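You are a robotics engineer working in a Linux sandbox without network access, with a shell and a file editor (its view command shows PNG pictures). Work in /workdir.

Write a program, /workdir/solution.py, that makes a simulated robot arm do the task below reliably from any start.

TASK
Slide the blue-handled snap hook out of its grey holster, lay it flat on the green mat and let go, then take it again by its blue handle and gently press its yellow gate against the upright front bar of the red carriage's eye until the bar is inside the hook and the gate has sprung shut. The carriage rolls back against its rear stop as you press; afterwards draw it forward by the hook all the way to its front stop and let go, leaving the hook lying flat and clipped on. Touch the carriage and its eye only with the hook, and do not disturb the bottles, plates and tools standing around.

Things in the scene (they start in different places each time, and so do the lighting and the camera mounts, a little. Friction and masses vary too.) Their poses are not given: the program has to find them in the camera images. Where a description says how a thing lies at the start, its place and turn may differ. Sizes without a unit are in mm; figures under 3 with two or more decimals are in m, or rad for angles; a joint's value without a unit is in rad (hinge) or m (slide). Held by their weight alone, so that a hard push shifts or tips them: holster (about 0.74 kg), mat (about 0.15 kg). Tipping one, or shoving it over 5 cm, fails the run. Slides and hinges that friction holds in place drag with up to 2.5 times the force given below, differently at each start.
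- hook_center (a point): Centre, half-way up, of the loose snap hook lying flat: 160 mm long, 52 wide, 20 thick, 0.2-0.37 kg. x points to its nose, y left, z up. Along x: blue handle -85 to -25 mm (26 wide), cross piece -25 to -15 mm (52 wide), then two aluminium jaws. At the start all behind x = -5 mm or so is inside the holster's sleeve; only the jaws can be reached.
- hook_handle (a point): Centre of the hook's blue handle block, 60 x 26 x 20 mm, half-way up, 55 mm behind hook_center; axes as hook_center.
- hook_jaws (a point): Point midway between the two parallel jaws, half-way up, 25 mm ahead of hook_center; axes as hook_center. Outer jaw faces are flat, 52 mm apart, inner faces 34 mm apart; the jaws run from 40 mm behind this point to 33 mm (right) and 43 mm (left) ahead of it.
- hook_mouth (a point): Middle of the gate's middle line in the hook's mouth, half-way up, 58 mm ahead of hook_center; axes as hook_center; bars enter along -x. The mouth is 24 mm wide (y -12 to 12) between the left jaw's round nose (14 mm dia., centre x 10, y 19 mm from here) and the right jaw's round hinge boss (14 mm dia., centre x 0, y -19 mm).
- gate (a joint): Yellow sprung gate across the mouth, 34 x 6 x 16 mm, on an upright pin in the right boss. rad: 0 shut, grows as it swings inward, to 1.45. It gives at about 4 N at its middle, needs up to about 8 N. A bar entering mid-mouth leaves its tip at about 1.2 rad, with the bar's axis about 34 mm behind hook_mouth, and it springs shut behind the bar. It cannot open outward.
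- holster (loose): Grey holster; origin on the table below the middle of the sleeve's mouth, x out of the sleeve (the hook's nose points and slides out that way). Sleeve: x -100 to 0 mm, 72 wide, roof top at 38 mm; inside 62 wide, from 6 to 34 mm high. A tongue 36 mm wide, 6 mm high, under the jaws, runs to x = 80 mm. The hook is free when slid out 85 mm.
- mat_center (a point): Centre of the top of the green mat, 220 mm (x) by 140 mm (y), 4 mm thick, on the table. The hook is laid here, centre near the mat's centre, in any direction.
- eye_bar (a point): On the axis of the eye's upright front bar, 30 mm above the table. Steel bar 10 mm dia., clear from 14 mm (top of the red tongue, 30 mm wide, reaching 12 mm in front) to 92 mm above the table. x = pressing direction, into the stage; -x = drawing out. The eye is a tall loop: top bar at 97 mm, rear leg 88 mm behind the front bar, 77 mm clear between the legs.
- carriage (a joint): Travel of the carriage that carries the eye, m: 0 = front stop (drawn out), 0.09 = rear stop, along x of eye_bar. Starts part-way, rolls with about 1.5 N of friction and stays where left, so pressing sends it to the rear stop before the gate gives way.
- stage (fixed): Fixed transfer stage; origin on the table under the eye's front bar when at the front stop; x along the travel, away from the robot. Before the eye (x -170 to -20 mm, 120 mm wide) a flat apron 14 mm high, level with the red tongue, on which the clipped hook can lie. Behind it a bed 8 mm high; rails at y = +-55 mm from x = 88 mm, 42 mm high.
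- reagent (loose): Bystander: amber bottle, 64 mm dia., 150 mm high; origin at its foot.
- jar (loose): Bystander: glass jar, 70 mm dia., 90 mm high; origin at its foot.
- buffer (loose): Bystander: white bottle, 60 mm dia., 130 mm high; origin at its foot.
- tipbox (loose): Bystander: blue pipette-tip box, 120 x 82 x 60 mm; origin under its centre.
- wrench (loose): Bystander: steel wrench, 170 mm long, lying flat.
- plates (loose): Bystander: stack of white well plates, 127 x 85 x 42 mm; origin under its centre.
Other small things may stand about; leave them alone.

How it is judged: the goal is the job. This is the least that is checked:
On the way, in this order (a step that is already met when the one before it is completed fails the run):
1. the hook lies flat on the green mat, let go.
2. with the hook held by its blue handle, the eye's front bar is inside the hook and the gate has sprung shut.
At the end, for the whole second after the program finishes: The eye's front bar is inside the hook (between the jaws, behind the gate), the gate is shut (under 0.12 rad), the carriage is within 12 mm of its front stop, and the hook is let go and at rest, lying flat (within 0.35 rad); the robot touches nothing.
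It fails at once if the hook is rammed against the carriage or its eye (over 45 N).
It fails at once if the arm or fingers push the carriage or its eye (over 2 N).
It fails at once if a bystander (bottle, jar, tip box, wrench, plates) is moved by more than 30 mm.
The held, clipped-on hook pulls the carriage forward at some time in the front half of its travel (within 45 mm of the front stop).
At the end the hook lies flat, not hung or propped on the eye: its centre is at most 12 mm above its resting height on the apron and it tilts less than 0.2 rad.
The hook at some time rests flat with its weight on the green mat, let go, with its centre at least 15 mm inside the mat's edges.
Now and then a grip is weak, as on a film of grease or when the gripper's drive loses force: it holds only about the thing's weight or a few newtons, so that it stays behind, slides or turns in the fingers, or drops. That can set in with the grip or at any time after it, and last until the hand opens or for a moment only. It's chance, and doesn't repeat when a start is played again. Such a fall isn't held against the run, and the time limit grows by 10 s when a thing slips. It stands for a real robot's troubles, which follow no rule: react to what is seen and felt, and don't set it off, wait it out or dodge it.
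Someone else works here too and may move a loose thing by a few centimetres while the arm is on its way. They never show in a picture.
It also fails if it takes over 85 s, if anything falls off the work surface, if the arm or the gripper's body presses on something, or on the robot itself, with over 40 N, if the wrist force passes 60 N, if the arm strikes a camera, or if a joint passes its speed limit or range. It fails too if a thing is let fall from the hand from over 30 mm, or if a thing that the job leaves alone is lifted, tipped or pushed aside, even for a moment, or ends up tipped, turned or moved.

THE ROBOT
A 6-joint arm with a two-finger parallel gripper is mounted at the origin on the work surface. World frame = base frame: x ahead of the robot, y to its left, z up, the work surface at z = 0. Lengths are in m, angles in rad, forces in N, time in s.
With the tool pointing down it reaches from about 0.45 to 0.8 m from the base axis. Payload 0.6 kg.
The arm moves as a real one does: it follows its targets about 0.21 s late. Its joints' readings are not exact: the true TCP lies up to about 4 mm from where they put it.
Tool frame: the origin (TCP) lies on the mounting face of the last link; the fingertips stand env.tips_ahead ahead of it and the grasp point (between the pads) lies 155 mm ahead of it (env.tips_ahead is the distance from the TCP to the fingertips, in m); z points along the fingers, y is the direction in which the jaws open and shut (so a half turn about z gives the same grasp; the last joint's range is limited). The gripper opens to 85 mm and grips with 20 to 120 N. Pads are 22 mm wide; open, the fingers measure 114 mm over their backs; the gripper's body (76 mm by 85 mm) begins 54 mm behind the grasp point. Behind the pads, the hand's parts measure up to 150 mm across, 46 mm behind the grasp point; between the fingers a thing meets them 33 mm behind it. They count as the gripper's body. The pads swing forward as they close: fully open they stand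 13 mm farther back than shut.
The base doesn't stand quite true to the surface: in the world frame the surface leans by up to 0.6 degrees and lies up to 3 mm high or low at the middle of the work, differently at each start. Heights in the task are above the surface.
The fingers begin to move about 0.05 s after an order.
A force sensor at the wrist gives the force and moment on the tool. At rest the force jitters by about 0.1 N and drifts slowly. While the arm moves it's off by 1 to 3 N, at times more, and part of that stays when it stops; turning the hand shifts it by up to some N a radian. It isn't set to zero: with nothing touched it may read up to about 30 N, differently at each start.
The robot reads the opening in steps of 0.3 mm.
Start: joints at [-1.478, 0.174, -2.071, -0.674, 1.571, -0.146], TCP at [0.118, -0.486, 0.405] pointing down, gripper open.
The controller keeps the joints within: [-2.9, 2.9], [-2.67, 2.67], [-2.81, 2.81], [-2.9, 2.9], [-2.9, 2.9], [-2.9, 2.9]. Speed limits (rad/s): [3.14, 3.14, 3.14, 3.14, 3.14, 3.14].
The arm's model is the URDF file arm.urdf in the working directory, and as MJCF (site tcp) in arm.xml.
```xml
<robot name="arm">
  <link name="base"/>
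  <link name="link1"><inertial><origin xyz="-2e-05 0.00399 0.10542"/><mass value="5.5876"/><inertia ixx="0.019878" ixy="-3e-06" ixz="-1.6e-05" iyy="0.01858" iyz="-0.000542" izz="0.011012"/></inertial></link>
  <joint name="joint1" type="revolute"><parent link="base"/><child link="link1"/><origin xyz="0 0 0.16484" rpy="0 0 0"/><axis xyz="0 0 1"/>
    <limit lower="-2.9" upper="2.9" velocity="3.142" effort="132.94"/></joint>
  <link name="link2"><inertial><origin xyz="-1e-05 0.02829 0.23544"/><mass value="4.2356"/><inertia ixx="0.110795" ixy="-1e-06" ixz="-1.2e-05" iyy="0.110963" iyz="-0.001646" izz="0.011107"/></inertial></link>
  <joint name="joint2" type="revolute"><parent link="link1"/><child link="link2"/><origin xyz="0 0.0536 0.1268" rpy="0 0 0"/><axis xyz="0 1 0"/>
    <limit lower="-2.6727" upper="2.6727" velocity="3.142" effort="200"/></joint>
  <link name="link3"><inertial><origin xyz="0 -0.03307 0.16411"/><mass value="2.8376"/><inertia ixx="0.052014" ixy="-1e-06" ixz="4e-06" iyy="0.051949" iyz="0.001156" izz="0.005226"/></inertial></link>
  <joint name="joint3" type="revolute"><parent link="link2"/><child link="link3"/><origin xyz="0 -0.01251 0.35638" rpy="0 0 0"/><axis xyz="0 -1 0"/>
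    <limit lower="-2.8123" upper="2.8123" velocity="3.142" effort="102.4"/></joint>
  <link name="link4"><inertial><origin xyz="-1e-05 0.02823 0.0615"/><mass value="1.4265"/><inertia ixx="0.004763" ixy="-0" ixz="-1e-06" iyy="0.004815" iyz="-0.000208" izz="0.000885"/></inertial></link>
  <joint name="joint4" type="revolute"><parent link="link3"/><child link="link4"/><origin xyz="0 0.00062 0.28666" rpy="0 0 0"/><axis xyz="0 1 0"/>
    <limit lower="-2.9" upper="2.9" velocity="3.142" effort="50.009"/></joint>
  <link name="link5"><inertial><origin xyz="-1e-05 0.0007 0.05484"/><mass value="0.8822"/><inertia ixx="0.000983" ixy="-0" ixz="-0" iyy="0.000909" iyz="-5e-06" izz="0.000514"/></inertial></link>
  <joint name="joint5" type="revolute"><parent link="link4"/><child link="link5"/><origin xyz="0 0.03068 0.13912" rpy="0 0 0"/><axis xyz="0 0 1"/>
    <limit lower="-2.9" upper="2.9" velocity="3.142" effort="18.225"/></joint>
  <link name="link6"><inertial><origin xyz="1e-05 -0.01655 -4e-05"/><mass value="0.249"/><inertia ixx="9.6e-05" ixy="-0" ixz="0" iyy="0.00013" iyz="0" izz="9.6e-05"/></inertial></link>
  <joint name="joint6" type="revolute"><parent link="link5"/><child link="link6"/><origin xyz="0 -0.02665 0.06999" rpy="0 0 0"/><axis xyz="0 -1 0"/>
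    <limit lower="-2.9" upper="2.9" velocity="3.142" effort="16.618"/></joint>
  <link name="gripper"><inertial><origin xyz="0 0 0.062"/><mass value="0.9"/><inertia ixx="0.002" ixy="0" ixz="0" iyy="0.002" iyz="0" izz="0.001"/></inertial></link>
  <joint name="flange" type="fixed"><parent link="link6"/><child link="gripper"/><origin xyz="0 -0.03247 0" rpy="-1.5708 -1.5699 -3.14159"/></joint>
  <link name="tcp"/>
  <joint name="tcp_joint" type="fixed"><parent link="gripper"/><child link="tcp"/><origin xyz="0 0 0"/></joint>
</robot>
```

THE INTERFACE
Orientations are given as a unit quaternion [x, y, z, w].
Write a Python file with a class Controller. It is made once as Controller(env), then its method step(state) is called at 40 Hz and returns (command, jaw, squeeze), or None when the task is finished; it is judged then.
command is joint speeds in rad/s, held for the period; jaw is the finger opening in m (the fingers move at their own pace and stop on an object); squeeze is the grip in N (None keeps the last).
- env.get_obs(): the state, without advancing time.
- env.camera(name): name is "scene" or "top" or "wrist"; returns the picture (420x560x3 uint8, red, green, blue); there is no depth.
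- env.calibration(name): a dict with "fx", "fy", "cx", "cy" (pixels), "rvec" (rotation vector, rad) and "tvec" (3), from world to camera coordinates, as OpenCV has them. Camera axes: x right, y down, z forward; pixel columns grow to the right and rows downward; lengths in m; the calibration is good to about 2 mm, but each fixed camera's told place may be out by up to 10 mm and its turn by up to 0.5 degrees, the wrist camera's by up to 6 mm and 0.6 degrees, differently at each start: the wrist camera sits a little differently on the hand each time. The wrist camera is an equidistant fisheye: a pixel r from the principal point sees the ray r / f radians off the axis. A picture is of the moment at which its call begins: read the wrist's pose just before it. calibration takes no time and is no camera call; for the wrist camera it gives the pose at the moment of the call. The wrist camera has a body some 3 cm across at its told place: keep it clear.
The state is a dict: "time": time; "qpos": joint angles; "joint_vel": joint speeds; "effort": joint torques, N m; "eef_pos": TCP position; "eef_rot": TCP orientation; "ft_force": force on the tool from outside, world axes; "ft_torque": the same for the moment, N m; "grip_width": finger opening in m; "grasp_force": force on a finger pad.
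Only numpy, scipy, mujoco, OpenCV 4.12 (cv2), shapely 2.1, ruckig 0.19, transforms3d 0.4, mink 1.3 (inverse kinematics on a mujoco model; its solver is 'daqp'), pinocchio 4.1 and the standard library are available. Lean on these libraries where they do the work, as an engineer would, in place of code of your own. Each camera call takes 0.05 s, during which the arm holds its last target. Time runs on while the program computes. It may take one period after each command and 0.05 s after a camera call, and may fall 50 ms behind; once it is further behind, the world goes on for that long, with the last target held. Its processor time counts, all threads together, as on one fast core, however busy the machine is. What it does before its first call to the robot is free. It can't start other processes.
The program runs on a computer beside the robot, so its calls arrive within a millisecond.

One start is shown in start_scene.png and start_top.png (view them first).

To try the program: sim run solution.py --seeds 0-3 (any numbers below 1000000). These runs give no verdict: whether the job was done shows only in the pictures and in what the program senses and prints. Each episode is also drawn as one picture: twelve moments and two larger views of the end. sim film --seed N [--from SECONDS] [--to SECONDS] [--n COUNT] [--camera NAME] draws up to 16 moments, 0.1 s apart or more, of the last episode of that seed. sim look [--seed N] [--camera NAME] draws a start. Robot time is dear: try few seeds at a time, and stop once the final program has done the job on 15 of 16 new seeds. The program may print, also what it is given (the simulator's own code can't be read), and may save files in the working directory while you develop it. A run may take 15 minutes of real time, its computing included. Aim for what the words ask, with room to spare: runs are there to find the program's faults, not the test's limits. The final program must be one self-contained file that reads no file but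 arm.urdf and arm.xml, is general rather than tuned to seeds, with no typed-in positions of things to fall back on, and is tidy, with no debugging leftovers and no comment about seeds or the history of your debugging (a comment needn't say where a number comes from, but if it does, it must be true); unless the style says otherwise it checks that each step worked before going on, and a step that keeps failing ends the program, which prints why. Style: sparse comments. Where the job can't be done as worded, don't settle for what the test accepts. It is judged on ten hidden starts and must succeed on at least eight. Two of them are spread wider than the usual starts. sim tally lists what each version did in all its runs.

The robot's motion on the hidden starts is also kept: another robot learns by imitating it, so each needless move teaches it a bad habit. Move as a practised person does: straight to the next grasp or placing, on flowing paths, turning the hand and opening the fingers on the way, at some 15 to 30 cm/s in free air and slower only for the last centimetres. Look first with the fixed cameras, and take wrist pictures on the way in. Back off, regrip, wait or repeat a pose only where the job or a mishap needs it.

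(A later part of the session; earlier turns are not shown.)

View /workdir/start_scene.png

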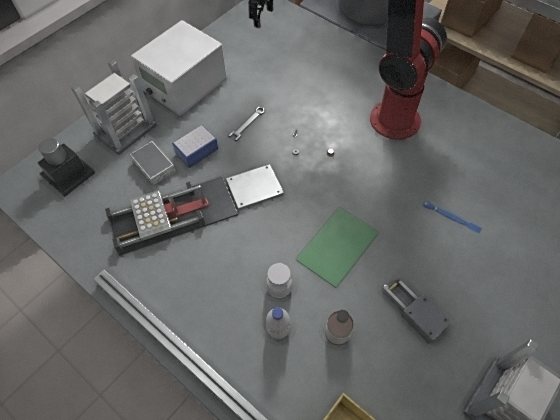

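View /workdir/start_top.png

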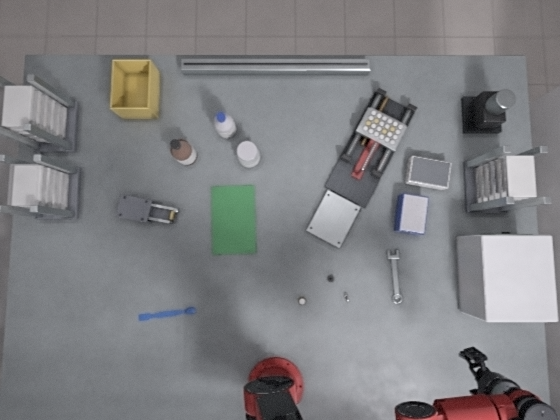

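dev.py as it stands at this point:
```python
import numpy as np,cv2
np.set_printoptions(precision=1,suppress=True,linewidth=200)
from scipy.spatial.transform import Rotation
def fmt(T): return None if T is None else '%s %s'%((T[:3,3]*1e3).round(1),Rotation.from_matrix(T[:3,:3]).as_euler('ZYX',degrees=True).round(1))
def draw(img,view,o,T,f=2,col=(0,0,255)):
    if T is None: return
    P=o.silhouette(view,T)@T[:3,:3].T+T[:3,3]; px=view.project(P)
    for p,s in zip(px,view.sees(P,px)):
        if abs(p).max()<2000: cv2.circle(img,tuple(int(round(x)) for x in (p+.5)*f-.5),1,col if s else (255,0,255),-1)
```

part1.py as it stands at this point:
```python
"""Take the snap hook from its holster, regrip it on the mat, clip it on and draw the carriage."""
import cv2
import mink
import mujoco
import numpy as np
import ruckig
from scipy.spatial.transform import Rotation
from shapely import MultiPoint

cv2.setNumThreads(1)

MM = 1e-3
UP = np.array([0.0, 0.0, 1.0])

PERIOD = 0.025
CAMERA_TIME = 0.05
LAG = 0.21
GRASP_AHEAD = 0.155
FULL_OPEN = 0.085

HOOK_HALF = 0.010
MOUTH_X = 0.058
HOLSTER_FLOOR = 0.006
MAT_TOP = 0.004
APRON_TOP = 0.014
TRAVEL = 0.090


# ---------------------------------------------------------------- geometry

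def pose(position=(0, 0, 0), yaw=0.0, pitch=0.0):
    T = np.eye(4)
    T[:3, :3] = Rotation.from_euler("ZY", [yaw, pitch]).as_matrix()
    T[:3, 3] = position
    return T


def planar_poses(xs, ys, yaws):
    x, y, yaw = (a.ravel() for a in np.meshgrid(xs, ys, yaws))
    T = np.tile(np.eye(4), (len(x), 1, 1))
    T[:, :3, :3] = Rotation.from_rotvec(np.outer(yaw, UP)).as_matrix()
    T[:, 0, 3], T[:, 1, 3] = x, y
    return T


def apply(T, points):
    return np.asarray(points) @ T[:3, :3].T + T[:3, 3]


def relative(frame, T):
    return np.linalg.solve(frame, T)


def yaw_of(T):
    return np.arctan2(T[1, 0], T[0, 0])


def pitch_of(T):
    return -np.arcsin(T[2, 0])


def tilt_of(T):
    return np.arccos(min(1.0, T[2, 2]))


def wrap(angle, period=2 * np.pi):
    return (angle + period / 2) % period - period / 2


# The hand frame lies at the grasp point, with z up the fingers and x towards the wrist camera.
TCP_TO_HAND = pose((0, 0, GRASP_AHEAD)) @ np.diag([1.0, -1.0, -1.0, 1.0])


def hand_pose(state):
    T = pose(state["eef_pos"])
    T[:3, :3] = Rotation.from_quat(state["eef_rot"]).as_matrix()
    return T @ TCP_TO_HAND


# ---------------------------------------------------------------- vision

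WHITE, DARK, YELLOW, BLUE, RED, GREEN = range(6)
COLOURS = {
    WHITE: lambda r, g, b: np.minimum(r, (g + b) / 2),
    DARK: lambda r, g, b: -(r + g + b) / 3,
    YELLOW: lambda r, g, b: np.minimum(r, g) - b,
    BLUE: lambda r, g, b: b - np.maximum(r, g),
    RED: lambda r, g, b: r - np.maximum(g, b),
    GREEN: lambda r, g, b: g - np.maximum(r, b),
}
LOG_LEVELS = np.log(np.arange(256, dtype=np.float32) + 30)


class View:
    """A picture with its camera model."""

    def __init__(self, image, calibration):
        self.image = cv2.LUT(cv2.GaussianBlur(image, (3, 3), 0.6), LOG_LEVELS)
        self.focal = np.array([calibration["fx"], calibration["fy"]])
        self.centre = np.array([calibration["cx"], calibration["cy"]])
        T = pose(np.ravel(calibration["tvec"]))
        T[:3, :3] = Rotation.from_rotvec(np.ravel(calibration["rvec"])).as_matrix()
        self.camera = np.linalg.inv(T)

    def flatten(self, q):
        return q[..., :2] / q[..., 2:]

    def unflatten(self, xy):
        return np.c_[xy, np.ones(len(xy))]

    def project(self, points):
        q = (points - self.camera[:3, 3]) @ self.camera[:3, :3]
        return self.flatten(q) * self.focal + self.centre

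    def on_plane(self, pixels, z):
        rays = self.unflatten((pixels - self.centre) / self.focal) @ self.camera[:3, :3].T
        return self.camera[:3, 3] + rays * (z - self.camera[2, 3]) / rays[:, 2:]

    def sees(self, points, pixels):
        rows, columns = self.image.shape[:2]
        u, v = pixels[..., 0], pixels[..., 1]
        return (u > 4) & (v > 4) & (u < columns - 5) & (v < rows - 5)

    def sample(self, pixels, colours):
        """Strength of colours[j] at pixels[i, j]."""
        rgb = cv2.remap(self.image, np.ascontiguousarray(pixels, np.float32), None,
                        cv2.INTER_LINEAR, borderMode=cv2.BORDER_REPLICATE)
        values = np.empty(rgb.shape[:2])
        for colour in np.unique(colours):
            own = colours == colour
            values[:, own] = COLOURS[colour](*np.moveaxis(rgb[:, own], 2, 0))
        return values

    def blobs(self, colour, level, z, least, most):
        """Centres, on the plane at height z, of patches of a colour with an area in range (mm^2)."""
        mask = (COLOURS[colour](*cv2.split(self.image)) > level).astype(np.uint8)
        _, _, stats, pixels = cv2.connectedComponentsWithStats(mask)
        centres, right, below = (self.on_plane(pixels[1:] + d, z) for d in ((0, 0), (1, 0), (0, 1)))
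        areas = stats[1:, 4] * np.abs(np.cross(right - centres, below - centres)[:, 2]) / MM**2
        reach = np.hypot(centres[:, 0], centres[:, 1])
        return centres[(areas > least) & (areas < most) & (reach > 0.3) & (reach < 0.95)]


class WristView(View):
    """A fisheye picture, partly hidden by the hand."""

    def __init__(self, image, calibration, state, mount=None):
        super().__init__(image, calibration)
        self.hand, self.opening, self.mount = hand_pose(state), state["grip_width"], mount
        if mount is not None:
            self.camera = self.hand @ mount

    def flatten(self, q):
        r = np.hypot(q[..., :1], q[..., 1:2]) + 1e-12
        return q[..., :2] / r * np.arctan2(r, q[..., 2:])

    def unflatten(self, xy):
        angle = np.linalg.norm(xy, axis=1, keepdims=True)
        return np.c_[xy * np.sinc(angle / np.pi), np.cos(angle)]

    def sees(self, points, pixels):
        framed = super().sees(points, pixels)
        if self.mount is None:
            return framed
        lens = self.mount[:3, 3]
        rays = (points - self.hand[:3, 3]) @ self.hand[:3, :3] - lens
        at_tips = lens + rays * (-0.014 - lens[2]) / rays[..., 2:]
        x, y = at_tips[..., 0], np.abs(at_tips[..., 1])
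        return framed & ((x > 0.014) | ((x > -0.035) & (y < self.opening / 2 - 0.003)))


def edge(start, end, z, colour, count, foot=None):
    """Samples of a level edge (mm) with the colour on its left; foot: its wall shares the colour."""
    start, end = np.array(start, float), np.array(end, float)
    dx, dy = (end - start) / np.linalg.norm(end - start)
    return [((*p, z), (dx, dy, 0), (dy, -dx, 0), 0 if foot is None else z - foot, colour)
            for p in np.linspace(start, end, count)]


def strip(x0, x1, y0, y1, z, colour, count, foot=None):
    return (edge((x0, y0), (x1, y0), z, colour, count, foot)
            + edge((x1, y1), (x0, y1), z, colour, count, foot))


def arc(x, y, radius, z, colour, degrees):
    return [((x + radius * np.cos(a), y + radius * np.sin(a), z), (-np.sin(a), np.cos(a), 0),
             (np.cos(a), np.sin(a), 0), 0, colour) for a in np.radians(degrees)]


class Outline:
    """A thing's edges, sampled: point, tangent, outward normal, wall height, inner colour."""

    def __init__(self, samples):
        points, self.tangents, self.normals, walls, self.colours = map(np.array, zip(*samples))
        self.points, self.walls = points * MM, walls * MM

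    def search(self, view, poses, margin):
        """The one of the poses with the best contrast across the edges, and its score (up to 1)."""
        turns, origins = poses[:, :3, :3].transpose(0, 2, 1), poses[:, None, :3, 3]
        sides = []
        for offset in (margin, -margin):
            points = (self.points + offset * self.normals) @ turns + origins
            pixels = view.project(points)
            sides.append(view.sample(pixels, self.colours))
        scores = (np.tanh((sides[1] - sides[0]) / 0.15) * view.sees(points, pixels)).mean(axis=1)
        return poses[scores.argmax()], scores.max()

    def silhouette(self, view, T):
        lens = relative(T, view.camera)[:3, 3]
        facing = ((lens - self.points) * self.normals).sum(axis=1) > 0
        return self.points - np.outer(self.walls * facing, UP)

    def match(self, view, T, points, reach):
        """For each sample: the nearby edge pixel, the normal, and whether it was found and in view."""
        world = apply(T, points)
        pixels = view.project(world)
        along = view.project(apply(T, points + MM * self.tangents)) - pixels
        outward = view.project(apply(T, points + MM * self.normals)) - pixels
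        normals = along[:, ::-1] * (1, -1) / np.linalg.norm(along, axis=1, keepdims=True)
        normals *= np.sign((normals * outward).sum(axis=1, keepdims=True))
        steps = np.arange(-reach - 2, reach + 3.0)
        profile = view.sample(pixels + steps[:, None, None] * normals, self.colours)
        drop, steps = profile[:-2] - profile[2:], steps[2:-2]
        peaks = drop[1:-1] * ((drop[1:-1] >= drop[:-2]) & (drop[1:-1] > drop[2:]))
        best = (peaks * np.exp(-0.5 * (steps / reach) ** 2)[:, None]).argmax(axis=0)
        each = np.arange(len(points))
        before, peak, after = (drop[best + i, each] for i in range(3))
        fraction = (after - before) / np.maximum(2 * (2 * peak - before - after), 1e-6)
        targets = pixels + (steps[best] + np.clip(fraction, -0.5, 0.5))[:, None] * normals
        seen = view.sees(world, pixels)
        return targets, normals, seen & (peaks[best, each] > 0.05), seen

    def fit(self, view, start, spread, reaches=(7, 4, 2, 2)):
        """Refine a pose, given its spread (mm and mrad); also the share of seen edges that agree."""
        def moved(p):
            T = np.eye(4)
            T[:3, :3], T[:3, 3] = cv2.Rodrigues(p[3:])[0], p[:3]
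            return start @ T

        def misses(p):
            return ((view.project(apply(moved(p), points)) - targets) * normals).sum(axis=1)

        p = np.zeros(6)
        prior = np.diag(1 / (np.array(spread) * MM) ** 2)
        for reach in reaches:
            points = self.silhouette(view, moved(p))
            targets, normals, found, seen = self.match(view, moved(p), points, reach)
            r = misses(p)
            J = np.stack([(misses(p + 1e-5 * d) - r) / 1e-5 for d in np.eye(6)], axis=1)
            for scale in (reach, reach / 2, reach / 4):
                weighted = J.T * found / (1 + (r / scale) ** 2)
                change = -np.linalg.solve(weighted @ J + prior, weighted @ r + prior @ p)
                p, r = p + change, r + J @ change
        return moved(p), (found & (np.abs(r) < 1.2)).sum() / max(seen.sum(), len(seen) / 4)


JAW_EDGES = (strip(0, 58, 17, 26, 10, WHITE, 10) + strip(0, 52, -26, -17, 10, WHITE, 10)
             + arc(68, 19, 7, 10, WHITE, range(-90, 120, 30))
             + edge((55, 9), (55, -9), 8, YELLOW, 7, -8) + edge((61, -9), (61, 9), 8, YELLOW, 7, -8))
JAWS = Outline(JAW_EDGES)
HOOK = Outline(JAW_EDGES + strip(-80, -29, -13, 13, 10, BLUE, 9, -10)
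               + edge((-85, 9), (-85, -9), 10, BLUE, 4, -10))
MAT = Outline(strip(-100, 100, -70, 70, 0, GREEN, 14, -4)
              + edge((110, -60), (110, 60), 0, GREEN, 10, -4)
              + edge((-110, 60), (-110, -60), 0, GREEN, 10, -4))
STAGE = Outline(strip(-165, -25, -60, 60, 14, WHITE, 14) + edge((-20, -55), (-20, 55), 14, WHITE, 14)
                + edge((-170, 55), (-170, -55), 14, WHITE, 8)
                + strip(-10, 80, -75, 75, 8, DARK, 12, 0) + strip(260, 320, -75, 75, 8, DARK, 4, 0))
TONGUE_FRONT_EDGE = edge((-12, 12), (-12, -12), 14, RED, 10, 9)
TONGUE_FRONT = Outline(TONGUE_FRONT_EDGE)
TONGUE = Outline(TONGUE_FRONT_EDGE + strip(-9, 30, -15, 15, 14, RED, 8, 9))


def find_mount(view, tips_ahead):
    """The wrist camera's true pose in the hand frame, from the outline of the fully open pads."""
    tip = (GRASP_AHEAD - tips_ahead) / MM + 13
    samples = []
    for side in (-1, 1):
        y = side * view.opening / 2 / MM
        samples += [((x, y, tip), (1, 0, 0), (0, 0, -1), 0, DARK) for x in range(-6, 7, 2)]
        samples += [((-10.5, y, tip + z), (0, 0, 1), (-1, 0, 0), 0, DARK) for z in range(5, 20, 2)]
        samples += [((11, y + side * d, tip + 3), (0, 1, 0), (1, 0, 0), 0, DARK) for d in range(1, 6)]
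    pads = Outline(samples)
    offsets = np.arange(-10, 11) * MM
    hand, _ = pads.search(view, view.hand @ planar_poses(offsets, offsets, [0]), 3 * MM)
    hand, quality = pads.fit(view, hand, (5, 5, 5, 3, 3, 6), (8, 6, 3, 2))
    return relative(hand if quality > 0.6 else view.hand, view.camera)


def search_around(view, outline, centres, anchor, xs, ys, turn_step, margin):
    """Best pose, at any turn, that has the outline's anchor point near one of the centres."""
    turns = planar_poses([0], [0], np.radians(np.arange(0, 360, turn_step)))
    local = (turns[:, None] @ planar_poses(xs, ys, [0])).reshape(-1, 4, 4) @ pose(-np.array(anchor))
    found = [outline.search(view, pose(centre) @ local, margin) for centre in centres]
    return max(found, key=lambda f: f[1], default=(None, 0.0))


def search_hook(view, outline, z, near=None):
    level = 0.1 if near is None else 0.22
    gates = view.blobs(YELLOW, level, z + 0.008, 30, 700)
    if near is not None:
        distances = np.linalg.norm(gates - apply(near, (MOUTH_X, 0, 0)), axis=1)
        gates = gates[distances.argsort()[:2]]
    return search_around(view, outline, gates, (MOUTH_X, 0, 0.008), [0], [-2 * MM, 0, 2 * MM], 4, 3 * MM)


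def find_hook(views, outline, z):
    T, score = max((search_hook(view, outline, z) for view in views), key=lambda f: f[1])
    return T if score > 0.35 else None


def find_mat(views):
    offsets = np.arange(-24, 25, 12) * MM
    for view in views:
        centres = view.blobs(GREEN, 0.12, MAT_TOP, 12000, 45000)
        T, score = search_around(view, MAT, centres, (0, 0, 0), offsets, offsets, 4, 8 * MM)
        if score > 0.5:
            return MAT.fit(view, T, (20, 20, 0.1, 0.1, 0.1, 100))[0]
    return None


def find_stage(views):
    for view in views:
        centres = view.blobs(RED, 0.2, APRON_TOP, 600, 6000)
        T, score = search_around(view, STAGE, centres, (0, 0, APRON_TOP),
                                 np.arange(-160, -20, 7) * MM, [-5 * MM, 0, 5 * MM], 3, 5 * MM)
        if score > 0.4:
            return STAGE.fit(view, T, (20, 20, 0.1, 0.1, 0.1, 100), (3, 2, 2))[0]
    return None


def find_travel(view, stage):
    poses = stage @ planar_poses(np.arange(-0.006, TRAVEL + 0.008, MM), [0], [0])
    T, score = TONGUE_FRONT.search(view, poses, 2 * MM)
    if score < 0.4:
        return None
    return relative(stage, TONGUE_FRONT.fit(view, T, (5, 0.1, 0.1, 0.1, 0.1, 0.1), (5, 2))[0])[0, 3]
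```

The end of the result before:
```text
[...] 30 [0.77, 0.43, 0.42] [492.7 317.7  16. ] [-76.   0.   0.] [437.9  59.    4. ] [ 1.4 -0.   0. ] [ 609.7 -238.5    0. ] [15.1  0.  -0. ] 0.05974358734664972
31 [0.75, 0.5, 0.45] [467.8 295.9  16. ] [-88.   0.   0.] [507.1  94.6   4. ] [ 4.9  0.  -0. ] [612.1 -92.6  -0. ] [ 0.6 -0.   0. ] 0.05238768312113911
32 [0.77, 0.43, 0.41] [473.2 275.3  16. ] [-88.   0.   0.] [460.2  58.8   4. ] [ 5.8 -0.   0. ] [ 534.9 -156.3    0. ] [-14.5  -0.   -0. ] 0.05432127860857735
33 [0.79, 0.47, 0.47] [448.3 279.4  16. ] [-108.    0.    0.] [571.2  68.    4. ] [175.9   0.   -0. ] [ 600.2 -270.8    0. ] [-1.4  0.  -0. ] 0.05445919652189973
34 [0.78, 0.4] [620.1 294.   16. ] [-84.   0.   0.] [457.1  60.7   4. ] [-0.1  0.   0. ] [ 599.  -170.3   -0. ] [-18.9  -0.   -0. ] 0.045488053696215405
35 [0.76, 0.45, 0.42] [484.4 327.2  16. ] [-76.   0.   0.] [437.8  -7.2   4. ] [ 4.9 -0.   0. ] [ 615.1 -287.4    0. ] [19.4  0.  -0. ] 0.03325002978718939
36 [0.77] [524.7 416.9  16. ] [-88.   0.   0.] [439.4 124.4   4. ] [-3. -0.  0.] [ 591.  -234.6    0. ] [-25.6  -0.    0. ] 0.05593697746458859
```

```bash
cd /workdir; cat > t5.py <<'E'
from part1 import *; from dev import *; import pickle,time
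log,pics=pickle.load(open('data/p1.pkl','rb'))
for i in range(37):
    v=View(cv2.imread(f'looks/top_{i}.png')[...,::-1].copy(),pics[0][3]); o=[]
    for lv in (.12,.2):
        c=v.blobs(RED,lv,.014,400,7000)
        r=[search_around(v, STAGE, [k], (0, 0, APRON_TOP),np.arange(-160, -20, 7) * MM, np.arange(-10,11,5)*MM, 3, 5 * MM) for k in c]
        o.append([round(float(x[1]),2) for x in r])
        if lv==.12: T=max(r,key=lambda x:x[1])[0]
    s,q=STAGE.fit(v, T, (20, 20, 0.1, 0.1, 0.1, 100), (3, 2, 2))
    print(i,o,round(q,2),[round(float(TONGUE_FRONT.search(v,s@planar_poses(np.arange(0,.09,.001),[0],[0]),m)[1]),2) for m in (.002,.005)])
E
python3 t5.py
```

```text
0 [[0.88, 0.2], [0.89]] 0.94 [0.63, 0.92]
1 [[0.83], [0.83]] 0.96 [0.56, 0.88]
2 [[0.37, 0.91], [0.95]] 1.0 [0.73, 0.95]
3 [[0.86], [0.87]] 0.99 [0.64, 0.92]
4 [[0.98], [0.98]] 1.0 [0.55, 0.87]
5 [[0.86], [0.86]] 1.0 [0.58, 0.88]
6 [[0.93], [0.92]] 0.98 [0.4, 0.76]
7 [[0.92], [0.93, 0.78]] 0.98 [0.64, 0.93]
8 [[0.91], [0.94]] 0.98 [0.61, 0.89]
9 [[0.96], [0.95]] 0.99 [0.65, 0.92]
10 [[0.86], [0.84]] 0.99 [0.51, 0.84]
11 [[0.25, 0.84], [0.83]] 1.0 [0.54, 0.88]
12 [[0.32, 0.95, 0.18], [0.95]] 0.99 [0.65, 0.93]
13 [[0.96], [0.95, 0.21]] 1.0 [0.54, 0.85]
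14 [[0.84], [0.79, 0.8]] 0.96 [0.48, 0.8]
15 [[0.72, 0.76], [0.76]] 0.88 [0.43, 0.76]
16 [[0.94, 0.2], [0.96]] 0.99 [0.6, 0.9]
17 [[0.92], [0.92]] 0.98 [0.56, 0.88]
18 [[0.22, 0.83], [0.84]] 0.98 [0.48, 0.84]
19 [[0.93], [0.94]] 0.99 [0.51, 0.84]
20 [[0.92], [0.92]] 0.98 [0.56, 0.88]
21 [[0.8], [0.79]] 1.0 [0.49, 0.82]
22 [[0.84], [0.82]] 0.93 [0.66, 0.94]
23 [[0.83], [0.81, 0.86]] 0.94 [0.55, 0.85]
24 [[0.36, 0.95], [0.95]] 0.98 [0.68, 0.93]
25 [[0.79], [0.79]] 0.93 [0.44, 0.76]
26 [[0.92, 0.17], [0.91, 0.18]] 0.98 [0.48, 0.82]
27 [[0.9], [0.9]] 0.96 [0.62, 0.91]
28 [[0.89], [0.88]] 0.96 [0.53, 0.85]
29 [[0.88], [0.86]] 0.98 [0.64, 0.92]
30 [[0.86], [0.85]] 0.87 [0.55, 0.87]
31 [[0.92, 0.18], [0.9]] 0.99 [0.59, 0.9]
32 [[0.89], [0.91]] 0.95 [0.64, 0.92]
33 [[0.74], [0.74]] 0.84 [0.6, 0.92]
34 [[0.84, 0.2], [0.86, 0.2]] 0.94 [0.44, 0.78]
35 [[0.73], [0.72]] 0.89 [0.42, 0.76]
36 [[0.81, 0.18], [0.84]] 0.94 [0.56, 0.88]
```

```bash
cd /workdir; python3 - <<'E'
s=open('part1.py').read()
s=s.replace("view.blobs(RED, 0.2, APRON_TOP, 600, 6000)","view.blobs(RED, 0.16, APRON_TOP, 400, 7000)")
s=s.replace("[-5 * MM, 0, 5 * MM], 3, 5 * MM)\n        if score > 0.4","np.arange(-10, 11, 5) * MM, 3, 5 * MM)\n        if score > 0.5")
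s=s.replace("T if score > 0.35","T if score > 0.55").replace("TONGUE_FRONT.search(view, poses, 2 * MM)","TONGUE_FRONT.search(view, poses, 3 * MM)").replace("0.1), (5, 2))[0])[0, 3]","0.1), (8, 3, 2))[0])[0, 3]")
s=s.replace('''TONGUE_FRONT_EDGE = edge((-12, 12), (-12, -12), 14, RED, 10, 9)
TONGUE_FRONT = Outline(TONGUE_FRONT_EDGE)
TONGUE = Outline(TONGUE_FRONT_EDGE + strip(-9, 30, -15, 15, 14, RED, 8, 9))''','TONGUE_FRONT = Outline(edge((-12, 12), (-12, -12), 14, RED, 10, 9))')
open('part1.py','w').write(s)
E
cat > part2.py <<'E'


# ---------------------------------------------------------------- motion

FAST = 0.28
TURN_RADIUS = 0.16
MAX_JOINT_SPEED = 2.7


class Stroke:
    """A jerk-limited displacement of (x, y, z, yaw, pitch), straight or bowed sideways."""

    def __init__(self, time, delta, speed, bow):
        self.delta, self.bow = delta, np.r_[bow, 0, 0]
        self.length = max(np.hypot(np.linalg.norm(delta[:3]), 2.5 * np.linalg.norm(bow)),
                          TURN_RADIUS * np.abs(delta[3:]).max(), 1e-5)
        self.input = ruckig.InputParameter(1)
        self.input.current_position, self.input.target_position = [0.0], [self.length]
        self.input.max_velocity, self.input.max_acceleration, self.input.max_jerk = [speed], [0.7], [4.0]
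        self.plan(time)

    def plan(self, time):
        self.start, self.profile = time, ruckig.Trajectory(1)
        ruckig.Ruckig(1).calculate(self.input, self.profile)
        self.end = time + self.profile.duration

    def progress(self, time):
        return self.profile.at_time(min(max(time - self.start, 0.0), self.profile.duration))

    def offset(self, time):
        s = self.progress(time)[0][0] / self.length
        return s * self.delta + 4 * s * (1 - s) * self.bow

    def brake(self, time):
        i = self.input
        i.current_position, i.current_velocity, i.current_acceleration = self.progress(time)
        i.control_interface = ruckig.ControlInterface.Velocity
        i.max_acceleration, i.max_jerk = [2.0], [30.0]
        self.plan(time)


class Arm:
    """Leads the hand along a sum of strokes; overlapping strokes blend into one path."""

    def __init__(self, state):
        self.joints = np.array(state["qpos"])
        self.model = mink.Configuration(mujoco.MjModel.from_xml_path("arm.xml"), self.joints)
        self.task = mink.FrameTask("tcp", "site", 1.0, 1.0)
        hand = hand_pose(state)
        self.base = np.r_[hand[:3, 3], yaw_of(hand), 0.0]
        self.strokes = []
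        self.time = state["time"]

    def at(self, time):
        return self.base + sum(stroke.offset(time) for stroke in self.strokes)

    @property
    def goal(self):
        return self.at(np.inf)

    @property
    def time_left(self):
        """Time until the last stroke ends; negative once it has."""
        return max((stroke.end for stroke in self.strokes), default=-np.inf) - self.time

    def move(self, goal, speed=FAST, bow=(0, 0, 0)):
        self.strokes.append(Stroke(self.time, goal - self.goal, speed, bow))
        return self.strokes[-1].end

    def shift(self, delta, speed=FAST):
        return self.move(self.goal + np.r_[delta, 0, 0], speed)

    def brake(self):
        for stroke in self.strokes:
            if stroke.end > self.time:
                stroke.brake(self.time)

    def halt(self):
        """Stop where the lagging arm is now."""
        self.base, self.strokes = self.at(self.time - LAG), []
        self.move(self.base)

    def command(self, lead):
        while len(self.strokes) > 1 and self.strokes[0].end < self.time - 2 * LAG:
            self.base = self.base + self.strokes.pop(0).offset(np.inf)
        x = self.at(self.time + lead)
        self.task.set_target(mink.SE3.from_matrix(pose(x[:3], *x[3:]) @ np.linalg.inv(TCP_TO_HAND)))
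        for _ in range(2):
            self.model.integrate_inplace(mink.solve_ik(self.model, [self.task], 1.0, "daqp", 1e-4), 1.0)
        speeds = (self.model.q - self.joints) / PERIOD
        speeds /= max(1.0, np.abs(speeds).max() / MAX_JOINT_SPEED)
        self.joints = self.joints + speeds * PERIOD
        return speeds


def wrist_zero(position):
    """The hand's yaw at a position with the last joint at zero."""
    return np.arctan2(position[1], position[0]) - np.arcsin(0.0724 / np.hypot(*position[:2]))


def coordinates(hand):
    zero = wrist_zero(hand[:3, 3])
    return np.r_[hand[:3, 3], zero + wrap(yaw_of(hand) - zero), pitch_of(hand)]


def bow_round_base(start, end):
    middle = (start[:2] + end[:2]) / 2
    reach = np.linalg.norm(middle)
    wanted = min(0.45, np.linalg.norm(start[:2]), np.linalg.norm(end[:2]))
    return np.r_[middle * max(0.0, wanted / reach - 1), 0]


# ---------------------------------------------------------------- the job

Grip = namedtuple("Grip", "name point width opening squeeze")
JAW_GRIP = Grip("jaws", (0.016, 0, 0.009), 0.052, 0.067, 80)
HANDLE_GRIP = Grip("handle", (-0.045, 0, 0.012), 0.026, 0.056, 100)

HOVER = 0.030
OVER_BOTTLES = 0.185
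SLIDE_OUT = 0.098
PRESS_Z = APRON_TOP + HOOK_HALF + 0.007
BAR_PRESSED = 0.010  # the bar's x in the hook frame when well past the gate
BAR_DRAWN = 0.050  # and when it bears on the inside of the shut gate
ATTEMPTS = 4
PICTURE_INTERVAL = 0.25


class Mishap(Exception):
    """A step went wrong and may be tried again."""


class Failure(Exception):
    """The job cannot go on."""


class Controller:
    def __init__(self, env):
        self.env = env
        self.state = env.get_obs()
        self.arm = Arm(self.state)
        self.jaw, self.squeeze = FULL_OPEN, 20
        self.forces = deque(maxlen=8)
        self.tare = None
        self.next_picture = 0.0
        self.watching = False
        self.mount = self.hook = self.mat = self.stage = None
        self.travel = 0.0
        self.holstered = None  # the hook's pose when first gripped in the holster
        self.held = None  # the hook's pose in the hand frame
        self.gripped = None  # the same when the fingers closed
        self.gripping = False
        self.clipped = False
        self.maybe_tilted = False
        self.script = self.job()

    def step(self, state):
        self.state, self.arm.time = state, state["time"]
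        self.forces.append(np.array(state["ft_force"]))
        self.watching = False
        try:
            next(self.script)
        except StopIteration:
            return None
        except Failure as reason:
            print(f"Stopped: {reason}")
            return None
        # The target stands still during a picture: make up half of that beforehand.
        picture_next = self.watching and self.arm.time + PERIOD >= self.next_picture
        return self.arm.command(PERIOD + picture_next * CAMERA_TIME / 2), self.jaw, self.squeeze

    def job(self):
        self.survey()
        yield
        yield from self.persist(self.lay_on_mat)
        yield from self.persist(self.clip_and_draw)
        print(f"Done: hook clipped on, carriage {self.travel / MM:.0f} mm from its front stop.")

    def persist(self, action):
        for _ in range(ATTEMPTS):
            try:
                return (yield from action())
            except Mishap as mishap:
                print(f"{self.arm.time:.1f} s: {mishap}")
            yield from self.recover()
        raise Failure(f"{action.__name__} failed {ATTEMPTS} times.")

    # ---- sensing

    def fixed_views(self):
        return [View(self.env.camera(name), self.env.calibration(name)) for name in ("top", "scene")]

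    def wrist_view(self):
        state, calibration = self.env.get_obs(), self.env.calibration("wrist")
        image = self.env.camera("wrist")
        self.arm.time = state["time"] + CAMERA_TIME
        self.next_picture = state["time"] + PICTURE_INTERVAL - PERIOD / 2
        return WristView(image, calibration, state, self.mount)

    def glance(self):
        """A wrist view, if one is due."""
        self.watching = True
        return self.wrist_view() if self.arm.time >= self.next_picture else None

    def survey(self):
        views = self.fixed_views()
        self.mount = find_mount(self.wrist_view(), self.env.tips_ahead)
        self.hook = find_hook(views, JAWS, HOLSTER_FLOOR + HOOK_HALF)
        self.mat, self.stage = find_mat(views), find_stage(views)
        for name in ("hook", "mat", "stage"):
            if getattr(self, name) is None:
                raise Failure(f"the {name} is not to be seen.")
        self.track_carriage(views[0])

    def zero_force(self):
        self.tare = np.mean(self.forces, axis=0)

    @property
    def force(self):
        return (self.forces[-1] + self.forces[-2]) / 2 - self.tare

    def guard(self, limit):
        if np.linalg.norm(self.force) > limit:
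            self.arm.halt()
            raise Mishap("the hand met something unexpected")

    @property
    def slide_left(self):
        """How far the hook has yet to slide to be clear of the sleeve."""
        if self.holstered is None:
            return SLIDE_OUT
        x, y = relative(self.holstered, self.hook)[:2, 3]
        return SLIDE_OUT - x if x < SLIDE_OUT - 0.008 and abs(y) < 0.03 else 0.0

    @property
    def outline(self):
        return JAWS if self.slide_left > 0.04 else HOOK

    @property
    def bar(self):
        """The eye's front bar in the hook frame."""
        return apply(relative(self.hook, self.stage), (self.travel, 0, PRESS_Z))

    def track_hook(self, view):
        T, score = search_hook(view, self.outline, self.hook[2, 3], self.hook)
        still = self.outline.search(view, self.hook @ NUDGES, 3 * MM)
        if still[1] > score:
            T, score = still
        if score < 0.3:
            return False
        tilt = 80 if self.maybe_tilted else 3
        T, quality = self.outline.fit(view, T, (10, 10, 6, tilt, tilt, 100))
        if quality > 0.5:
            self.hook = T if self.maybe_tilted else pose(T[:3, 3], yaw_of(T))
        return quality > 0.5

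    def track_held_hook(self, view):
        expected = view.hand @ self.held
        slides = expected @ planar_poses(np.arange(-40, 41, 2) * MM, [0], [0])
        T, score = self.outline.search(view, slides, 2 * MM)
        if score < self.outline.search(view, expected[None], 2 * MM)[1] + 0.06:
            T = expected
        self.hook, quality = self.outline.fit(view, T, (3, 2, 2, 5, 40, 40))
        now = relative(view.hand, self.hook)
        slip = apply(now, (MOUTH_X, 0, 0)) - apply(self.gripped, (MOUTH_X, 0, 0))
        if quality < 0.35 or np.linalg.norm(slip) > 0.006:
            raise Mishap("the hook slipped in the fingers")
        turn = relative(self.gripped, now)
        self.held = self.gripped @ pose((*turn[:2, 3], 0), yaw_of(turn))

    def track_mat(self, view):
        offsets = np.arange(-56, 57, 8) * MM
        T, score = MAT.search(view, self.mat @ planar_poses(offsets, offsets, [-0.15, 0, 0.15]), 6 * MM)
        if score < MAT.search(view, self.mat[None], 6 * MM)[1] + 0.1:
            T = self.mat
        T, quality = MAT.fit(view, T, (10, 10, 2, 1, 1, 60), (14, 7, 3, 2))
        if score > 0.3 and quality > 0.6:
            self.mat = pose(T[:3, 3], yaw_of(T))

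    def track_stage(self, view):
        offsets = np.arange(-24, 25, 4) * MM
        T, score = STAGE.search(view, self.stage @ planar_poses(offsets, offsets, [0]), 3 * MM)
        if score < STAGE.search(view, self.stage[None], 3 * MM)[1] + 0.08:
            T = self.stage
        T, quality = STAGE.fit(view, T, (5, 5, 3, 2, 2, 8))
        if score < 0.3 or quality < 0.5:
            return False
        self.stage = pose(T[:3, 3], yaw_of(T))
        return True

    def track_carriage(self, view):
        travel = find_travel(view, self.stage)
        if travel is not None:
            self.travel = travel
        return travel is not None

    # ---- moves

    def wait(self, until):
        while self.arm.time < until:
            yield

    def hand_for(self, hook):
        return coordinates(hook @ np.linalg.inv(self.held))

    def grasp_coordinates(self, grip, turn):
        pitch = pitch_of(self.hook) if abs(pitch_of(self.hook)) > 0.04 else 0.0
        return coordinates(pose(apply(self.hook, grip.point), yaw_of(self.hook), pitch) @ pose(yaw=turn))

    def reach_for(self, grip):
        """Bring the open fingers round the hook, steering by the wrist camera on the way."""
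        arm = self.arm
        target = self.grasp_coordinates(grip, 0.0)
        turn = np.pi if grip is JAW_GRIP and abs(target[3] - wrist_zero(target)) > 2.78 else 0.0
        target = self.grasp_coordinates(grip, turn)
        far = np.linalg.norm((target - arm.goal)[:2]) > 0.15
        height = OVER_BOTTLES if far else max(target[2] + HOVER, arm.goal[2])
        if height > arm.goal[2]:
            turning = abs(target[3] - arm.goal[3]) > 0.3
            yield from self.wait(arm.shift((height - arm.goal[2]) * UP) - (0.25 if far or turning else 0.45))
        arrival = arm.move(np.r_[target[:2], height, target[3:]], bow=bow_round_base(arm.goal, target))
        seen, strokes_down = False, 0
        while strokes_down < 2 or arm.time < arrival + LAG:
            gap = hand_pose(self.state)[:3, 3] - target[:3]
            if np.linalg.norm(gap[:2]) < 0.2 and gap[2] > 0.012:
                self.jaw = grip.opening if gap[2] > 0.02 else self.jaw
                view = self.glance()
                if view and self.track_hook(view):
                    seen, change = True, self.grasp_coordinates(grip, turn) - target
                    target = target + change
                    if strokes_down and np.linalg.norm(change[:2]) > 0.008:
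                        arm.brake()
                        height = max(arm.goal[2], target[2] + HOVER)
                        arrival, strokes_down = arm.move(np.r_[target[:2], height, target[3:]]), 0
                    else:
                        change[2] *= strokes_down > 0
                        corrected = arm.move(arm.goal + change)
                        arrival = arrival if strokes_down else max(arrival, corrected)
            drop = max(0.0, arm.goal[2] - target[2] - HOVER)
            if not seen:
                if arm.time > arrival + 0.8:
                    raise Mishap("the hook is not where it was")
            elif strokes_down == 0 and arm.time > arrival - 0.35 - 4 * drop:
                arrival, strokes_down = max(arrival, arm.shift(-drop * UP, 0.18)), 1
            elif strokes_down == 1 and arm.time > arrival - 0.33:
                self.zero_force()
                arrival, strokes_down = arm.move(target, 0.06), 2
            elif strokes_down == 2:
                self.guard(10)
            yield

    def pick(self, grip):
        yield from self.reach_for(grip)
        self.jaw, self.squeeze, self.gripping = 0.0, grip.squeeze, True
        widths = deque(maxlen=4)
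        start = self.arm.time
        while self.arm.time < start + 0.25 or (np.ptp(widths) > 0.4 * MM and self.arm.time < start + 1.5):
            widths.append(self.state["grip_width"])
            yield
        view = self.wrist_view()
        if abs(widths[-1] - grip.width) > 0.004 or not self.track_hook(view):
            raise Mishap(f"the grip on the {grip.name} missed")
        self.held = self.gripped = relative(view.hand, self.hook)
        self.zero_force()

    def carry(self, until, steer=None, limit=15, stop=None):
        """Let the strokes run while watching the grip; true if the stop condition ended them."""
        while self.arm.time < until:
            self.guard(limit)
            if stop and stop():
                self.arm.halt()
                return True
            if self.state["grip_width"] < 0.015:
                raise Mishap("the hook left the fingers")
            view = None if stop else self.glance()
            if view:
                self.track_held_hook(view)
                if steer:
                    steer(view)
            yield
        return False

    def steering(self, track, wanted):
        """Adds to the strokes whatever change new views make to the goal wanted() for the hook."""
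        goal = self.hand_for(wanted())

        def steer(view):
            nonlocal goal
            track(view)
            change = self.hand_for(wanted()) - goal
            if np.linalg.norm(change * (1, 1, 0.5, 0.1, 0)) > MM:
                goal = goal + change
                self.arm.move(self.arm.goal + change, 0.1)
        return steer

    def touch_down(self):
        self.zero_force()
        end = self.arm.shift(-0.02 * UP, 0.02)
        if not (yield from self.carry(end + LAG, limit=25, stop=lambda: self.force[2] > 5)):
            raise Mishap("nothing was felt under the hook")

    def let_go(self):
        self.jaw = JAW_GRIP.opening if self.state["grip_width"] > 0.04 else HANDLE_GRIP.opening
        if self.held is not None:
            self.hook = hand_pose(self.state) @ self.held
        self.held, self.gripping = None, False
        deadline = self.arm.time + 1.0
        while self.state["grip_width"] < self.jaw - 0.004 and self.arm.time < deadline:
            yield

    def recover(self):
        """Put down what is still held, back off and find the hook again."""
        arm = self.arm
        arm.brake()
        yield from self.wait(arm.time + max(arm.time_left, 0) + LAG)
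        if self.gripping:
            self.squeeze = 20
            end = arm.shift((self.mat[2, 3] + 0.012 - arm.goal[2]) * UP, 0.035)
            while arm.time < end + LAG and self.force[2] < 8 and self.state["grip_width"] > 0.015:
                yield
            arm.halt()
            yield from self.let_go()
        self.maybe_tilted = True
        self.hook = pose((*self.hook[:2, 3], self.mat[2, 3] + 0.014), yaw_of(self.hook))
        for height in (0.07, OVER_BOTTLES):
            yield from self.wait(arm.move(np.r_[arm.goal[:2], max(height, arm.goal[2]), arm.goal[3], 0]))
            if self.track_hook(self.wrist_view()):
                return
        self.hook = find_hook(self.fixed_views(), self.outline, self.hook[2, 3])
        if self.hook is None:
            raise Failure("the hook is lost from sight.")
        yield

    # ---- steps

    def lies_on_mat(self):
        T = relative(self.mat, self.hook)
        return abs(T[0, 3]) < 0.06 and abs(T[1, 3]) < 0.035 and tilt_of(T) < 0.06

    def carrying_height(self, start, end):
        """Low, unless the hook would sweep across the sleeve between the two hand poses."""
        corners = [(-0.085, -0.013, 0), (-0.085, 0.013, 0), (0.075, -0.026, 0), (0.075, 0.026, 0)]
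        swept = [apply(pose(x[:3], x[3]) @ self.held, corners) for x in np.linspace(start, end, 12)]
        sleeve = apply(self.holstered, [(x, y, 0) for x in (-0.105, -0.005) for y in (-0.036, 0.036)])
        gap = min(MultiPoint(s).convex_hull.distance(MultiPoint(sleeve).convex_hull) for s in swept)
        return self.holstered[2, 3] - self.held[2, 3] + (0.016 if gap > 0.012 else 0.044)

    def lay_on_mat(self):
        arm = self.arm
        if self.holstered is not None and self.lies_on_mat():
            return
        yield from self.pick(JAW_GRIP)
        if self.holstered is None:
            self.holstered = self.hook
        if self.slide_left:
            arm.shift(0.002 * UP)
            end = arm.shift(self.slide_left * self.holstered[:3, 0], 0.14)
            yield from self.carry(end - 0.25, self.track_mat)

        def place():
            along = yaw_of(self.stage)
            across = wrap(along - yaw_of(self.mat), np.pi)
            return pose(self.mat[:3, 3] + HOOK_HALF * UP, along - across + np.clip(across, -0.45, 0.45))

        goal = self.hand_for(place())
        height = self.carrying_height(arm.goal, goal)
        high = height > goal[2] + 0.035
        yield from self.carry(arm.shift((height - arm.goal[2]) * UP) - (0.35 if high else 0.4))
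        steer = self.steering(self.track_mat, place)
        yield from self.carry(arm.move(np.r_[goal[:2], height, goal[3:]]) - 0.4, steer)
        yield from self.carry(arm.shift((goal[2] + 0.005 - height) * UP, 0.1) - 0.12)
        yield from self.touch_down()
        yield from self.let_go()
        self.maybe_tilted = False
        if not (self.track_hook(self.wrist_view()) and self.lies_on_mat()):
            raise Mishap("the hook does not lie on the mat")

    def on_stage(self, x, y=0.0, z=PRESS_Z):
        return self.stage @ pose((x, y, z))

    def line_up(self):
        """Carry the hook to the front of the eye, coming in ahead of the rails."""
        arm = self.arm
        x = self.travel - MOUTH_X - 0.05
        sightings = []

        def place():
            return self.on_stage(x, z=PRESS_Z + 0.008)

        goal = self.hand_for(place())
        yield from self.carry(arm.shift((goal[2] - arm.goal[2]) * UP) - 0.3)
        back, across, _ = self.stage[:3, :3].T @ (goal - arm.goal)[:3]
        bow = self.stage[:3, :3] @ (back, -across * min(1, -back / 0.1), 0) / 4 * (back < 0)
        steer = self.steering(lambda view: sightings.append(self.track_stage(view)), place)
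        end = arm.move(goal, 0.22, bow)
        yield from self.carry(end - 0.35, steer)
        if not any(sightings):
            yield from self.carry(end + 0.6, steer)
        if not any(sightings):
            raise Mishap("the wrist camera cannot make out the stage")

    def press(self):
        def place():
            return self.on_stage(TRAVEL - BAR_PRESSED, 0.002)

        steer = self.steering(self.track_stage, place)
        goal = self.hand_for(place())
        ahead = self.stage[:3, 0]
        distance = ahead @ (goal - self.arm.goal)[:3]
        gentle = min(distance, 0.06)
        self.arm.move(goal - np.r_[distance * ahead, 0, 0], 0.03)
        yield from self.carry(self.arm.shift((distance - gentle) * ahead, 0.08) - 0.24, steer, 20)
        yield from self.carry(self.arm.shift(gentle * ahead, 0.04) + 0.1, steer, 22)
        if relative(self.stage, hand_pose(self.state) @ self.held)[0, 3] < TRAVEL - 0.018:
            raise Mishap("the bar did not pass the gate")
        self.clipped = True

    def draw(self):
        def place():
            return self.on_stage(0.008 - BAR_DRAWN)

        ahead = self.stage[:3, 0]
        steer = self.steering(self.track_stage, place)
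        goal = self.hand_for(place())
        self.arm.shift((goal[2] - self.arm.goal[2]) * UP)
        yield from self.carry(self.arm.move(goal, 0.1) - 0.2, steer, 20)
        self.zero_force()
        end = self.arm.shift(-0.02 * ahead, 0.02)
        stopped = yield from self.carry(end + LAG, limit=25, stop=lambda: self.force @ ahead > 4)
        yield
        view = self.wrist_view()
        self.track_held_hook(view)
        if not stopped or (self.track_carriage(view) and self.travel > 0.006):
            self.clipped = False
            raise Mishap("the carriage did not come to its front stop")
        self.arm.shift(0.002 * ahead, 0.02)

    def clip_and_draw(self):
        yield from self.pick(HANDLE_GRIP)
        if self.maybe_tilted:
            view = self.wrist_view()
            if self.track_stage(view) and not self.track_carriage(view):
                self.travel = max(self.travel, 0)
        x, y, _ = self.bar
        if not (-0.015 < x < MOUTH_X + 0.025 and abs(y) < 0.016):
            self.clipped = False
            yield from self.line_up()
        if not self.clipped:
            yield from self.press()
        yield from self.draw()
        yield from self.touch_down()
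        yield from self.let_go()
        yield from self.wait(self.arm.shift(0.05 * UP, 0.2))
        self.check_end()

    def check_end(self):
        view = self.wrist_view()
        self.maybe_tilted = True
        if not (self.track_stage(view) and self.track_carriage(view) and self.track_hook(view)):
            raise Mishap("the clipped hook cannot be made out")
        x, y, _ = self.bar
        lying = relative(self.stage, self.hook)
        if self.travel > 0.008 or not (0 < x < BAR_DRAWN + 0.006 and abs(y) < 0.016):
            raise Mishap("the hook is not clipped on at the front stop")
        if lying[2, 3] > APRON_TOP + HOOK_HALF + 0.008 or tilt_of(lying) > 0.15:
            raise Mishap("the hook does not lie flat")
E
sed -i 's/^import cv2/from collections import deque, namedtuple\n\nimport cv2/' part1.py
cat part1.py part2.py > solution.py
cat > tail_dev.py <<'E'

import pickle, time as _t
def fmt(T): return None if T is None else '%s %s'%((T[:3,3]*1e3).round(1),Rotation.from_matrix(T[:3,:3]).as_euler('ZYX',degrees=True).round(1))
np.set_printoptions(precision=1,suppress=True,linewidth=200)
_EV=[]; _fit=Outline.fit
def fit(self,view,*a,**k):
    r=_fit(self,view,*a,**k); n=[k for k,v in globals().items() if v is self]
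    if n and _EV: _EV[-1]['fits'].append((n[0],r[0],r[1]))
    return r
Outline.fit=fit
_C=Controller
class Controller(_C):
    def __init__(s,env):
        s.log=[]; s.fixed=[]; _EV.clear(); super().__init__(env)
    def phase(s):
        g=s.script; n=[]
        while g is not None and hasattr(g,'gi_code'): n.append(g.gi_code.co_name); g=g.gi_yieldfrom
        return '/'.join(n[2:])
    def fixed_views(s):
        v=super().fixed_views(); s.fixed.append([dict(x.__dict__,image=(np.exp(x.image)-30).round().astype(np.uint8)) for x in v]); return v
    def wrist_view(s):
        v=super().wrist_view(); _EV.append(dict(t=s.arm.time,v=dict(v.__dict__,image=(cv2.exp(v.image)-29.5).astype(np.uint8)),fits=[],ph=s.log[-1][1] if s.log else '')); return v
    def step(s,st):
        t=_t.process_time()
        try: r=super().step(st)
        except Exception:
            import traceback; print(traceback.format_exc()); r=None
        s.log.append((st,s.phase(),s.arm.at(s.arm.time),None if s.tare is None else s.force,_t.process_time()-t,r))
        if r is None:
            n='data/run_%d.pkl'%(int(s.fixed[0][0]['image'].sum())%1000); pickle.dump((s.log,_EV,s.fixed),open(n,'wb')); print(n)
        return r
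E
cat > show.py <<'E'
import sys,pickle; from solution import *; from dev import *
import solution
log,EV,fixed=pickle.load(open(f'data/run_{sys.argv[1]}.pkl','rb'))
t0,t1=(float(sys.argv[2]),float(sys.argv[3])) if len(sys.argv)>2 else (0,999); k=int(sys.argv[4]) if len(sys.argv)>4 else 8
rows=[];ims=[]
for i,(st,ph,x,f,c,r) in enumerate(log):
    if k and i%k==0: rows.append((st['time'],'%-34s %s F%s w%.1f g%.0f cpu%.0f'%(ph[-34:],fmt(hand_pose(st)),f,st['grip_width']*1e3,st['grasp_force'],1e3*max(l[4] for l in log[i:i+k]))))
for e in EV:
    v=WristView.__new__(WristView); v.__dict__=e['v']; im=v.image[...,::-1].copy()
    rows.append((e['t'],'     * '+' | '.join('%s %s q%.2f'%(n[:4],fmt(T),q)+(' in '+fmt(relative(v.hand,T)) if n in('HOOK','JAWS') and v.opening<.055 else '') for n,T,q in e['fits'])))
    for n,T,q in e['fits']: draw(im,v,getattr(solution,n),T,1)
    cv2.putText(im,'%.2f'%e['t'],(5,20),0,.7,(0,255,255),2)
    if t0<=e['t']<=t1: ims.append(im)
for t,r in sorted(rows):
    if t0<=t<=t1: print('%.2f'%t,r)
ims=[ims[int(round(i))] for i in np.linspace(0,len(ims)-1,12)]
cv2.imwrite('m.png',np.vstack([np.hstack(ims[i:i+3]) for i in range(0,12,3)]))
E
cat solution.py tail_dev.py > devrun.py; sim run devrun.py --seeds 0-0
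```

```text
seed 0: ran (4.9 s, 0.23 s of it while the program computed)
  peaks (forces smoothed over 0.04 s; joint_speed as a share of its limit): {'wrist_N': 1.52, 'joint_speed': 0.21}
  printed:
    Traceback (most recent call last):
      File "/workdir/devrun.py", line 928, in step
        try: r=super().step(st)
               ~~~~~~~~~~~~^^^^
      File "/workdir/devrun.py", line 499, in step
        next(self.script)
        ~~~~^^^^^^^^^^^^^
      File "/workdir/devrun.py", line 512, in job
        yield from self.persist(self.lay_on_mat)
      File "/workdir/devrun.py", line 519, in persist
        return (yield from action())
                ^^^^^^^^^^^^^^^^^^^
      File "/workdir/devrun.py", line 789, in lay_on_mat
        yield from self.pick(JAW_GRIP)
      File "/workdir/devrun.py", line 690, in pick
        yield from self.reach_for(grip)
      File "/workdir/devrun.py", line 665, in reach_for
        if view and self.track_hook(view):
                    ~~~~~~~~~~~~~~~^^^^^^
      File "/workdir/devrun.py", line 583, in track_hook
        still = self.outline.search(view, self.hook @ NUDGES, 3 * MM)
                                                      ^^^^^^
    NameError: name 'NUDGES' is not defined
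    
    data/run_241.pkl
seed 0 drawn, picture: /workdir/pics/film_3_0.png
1 run
```

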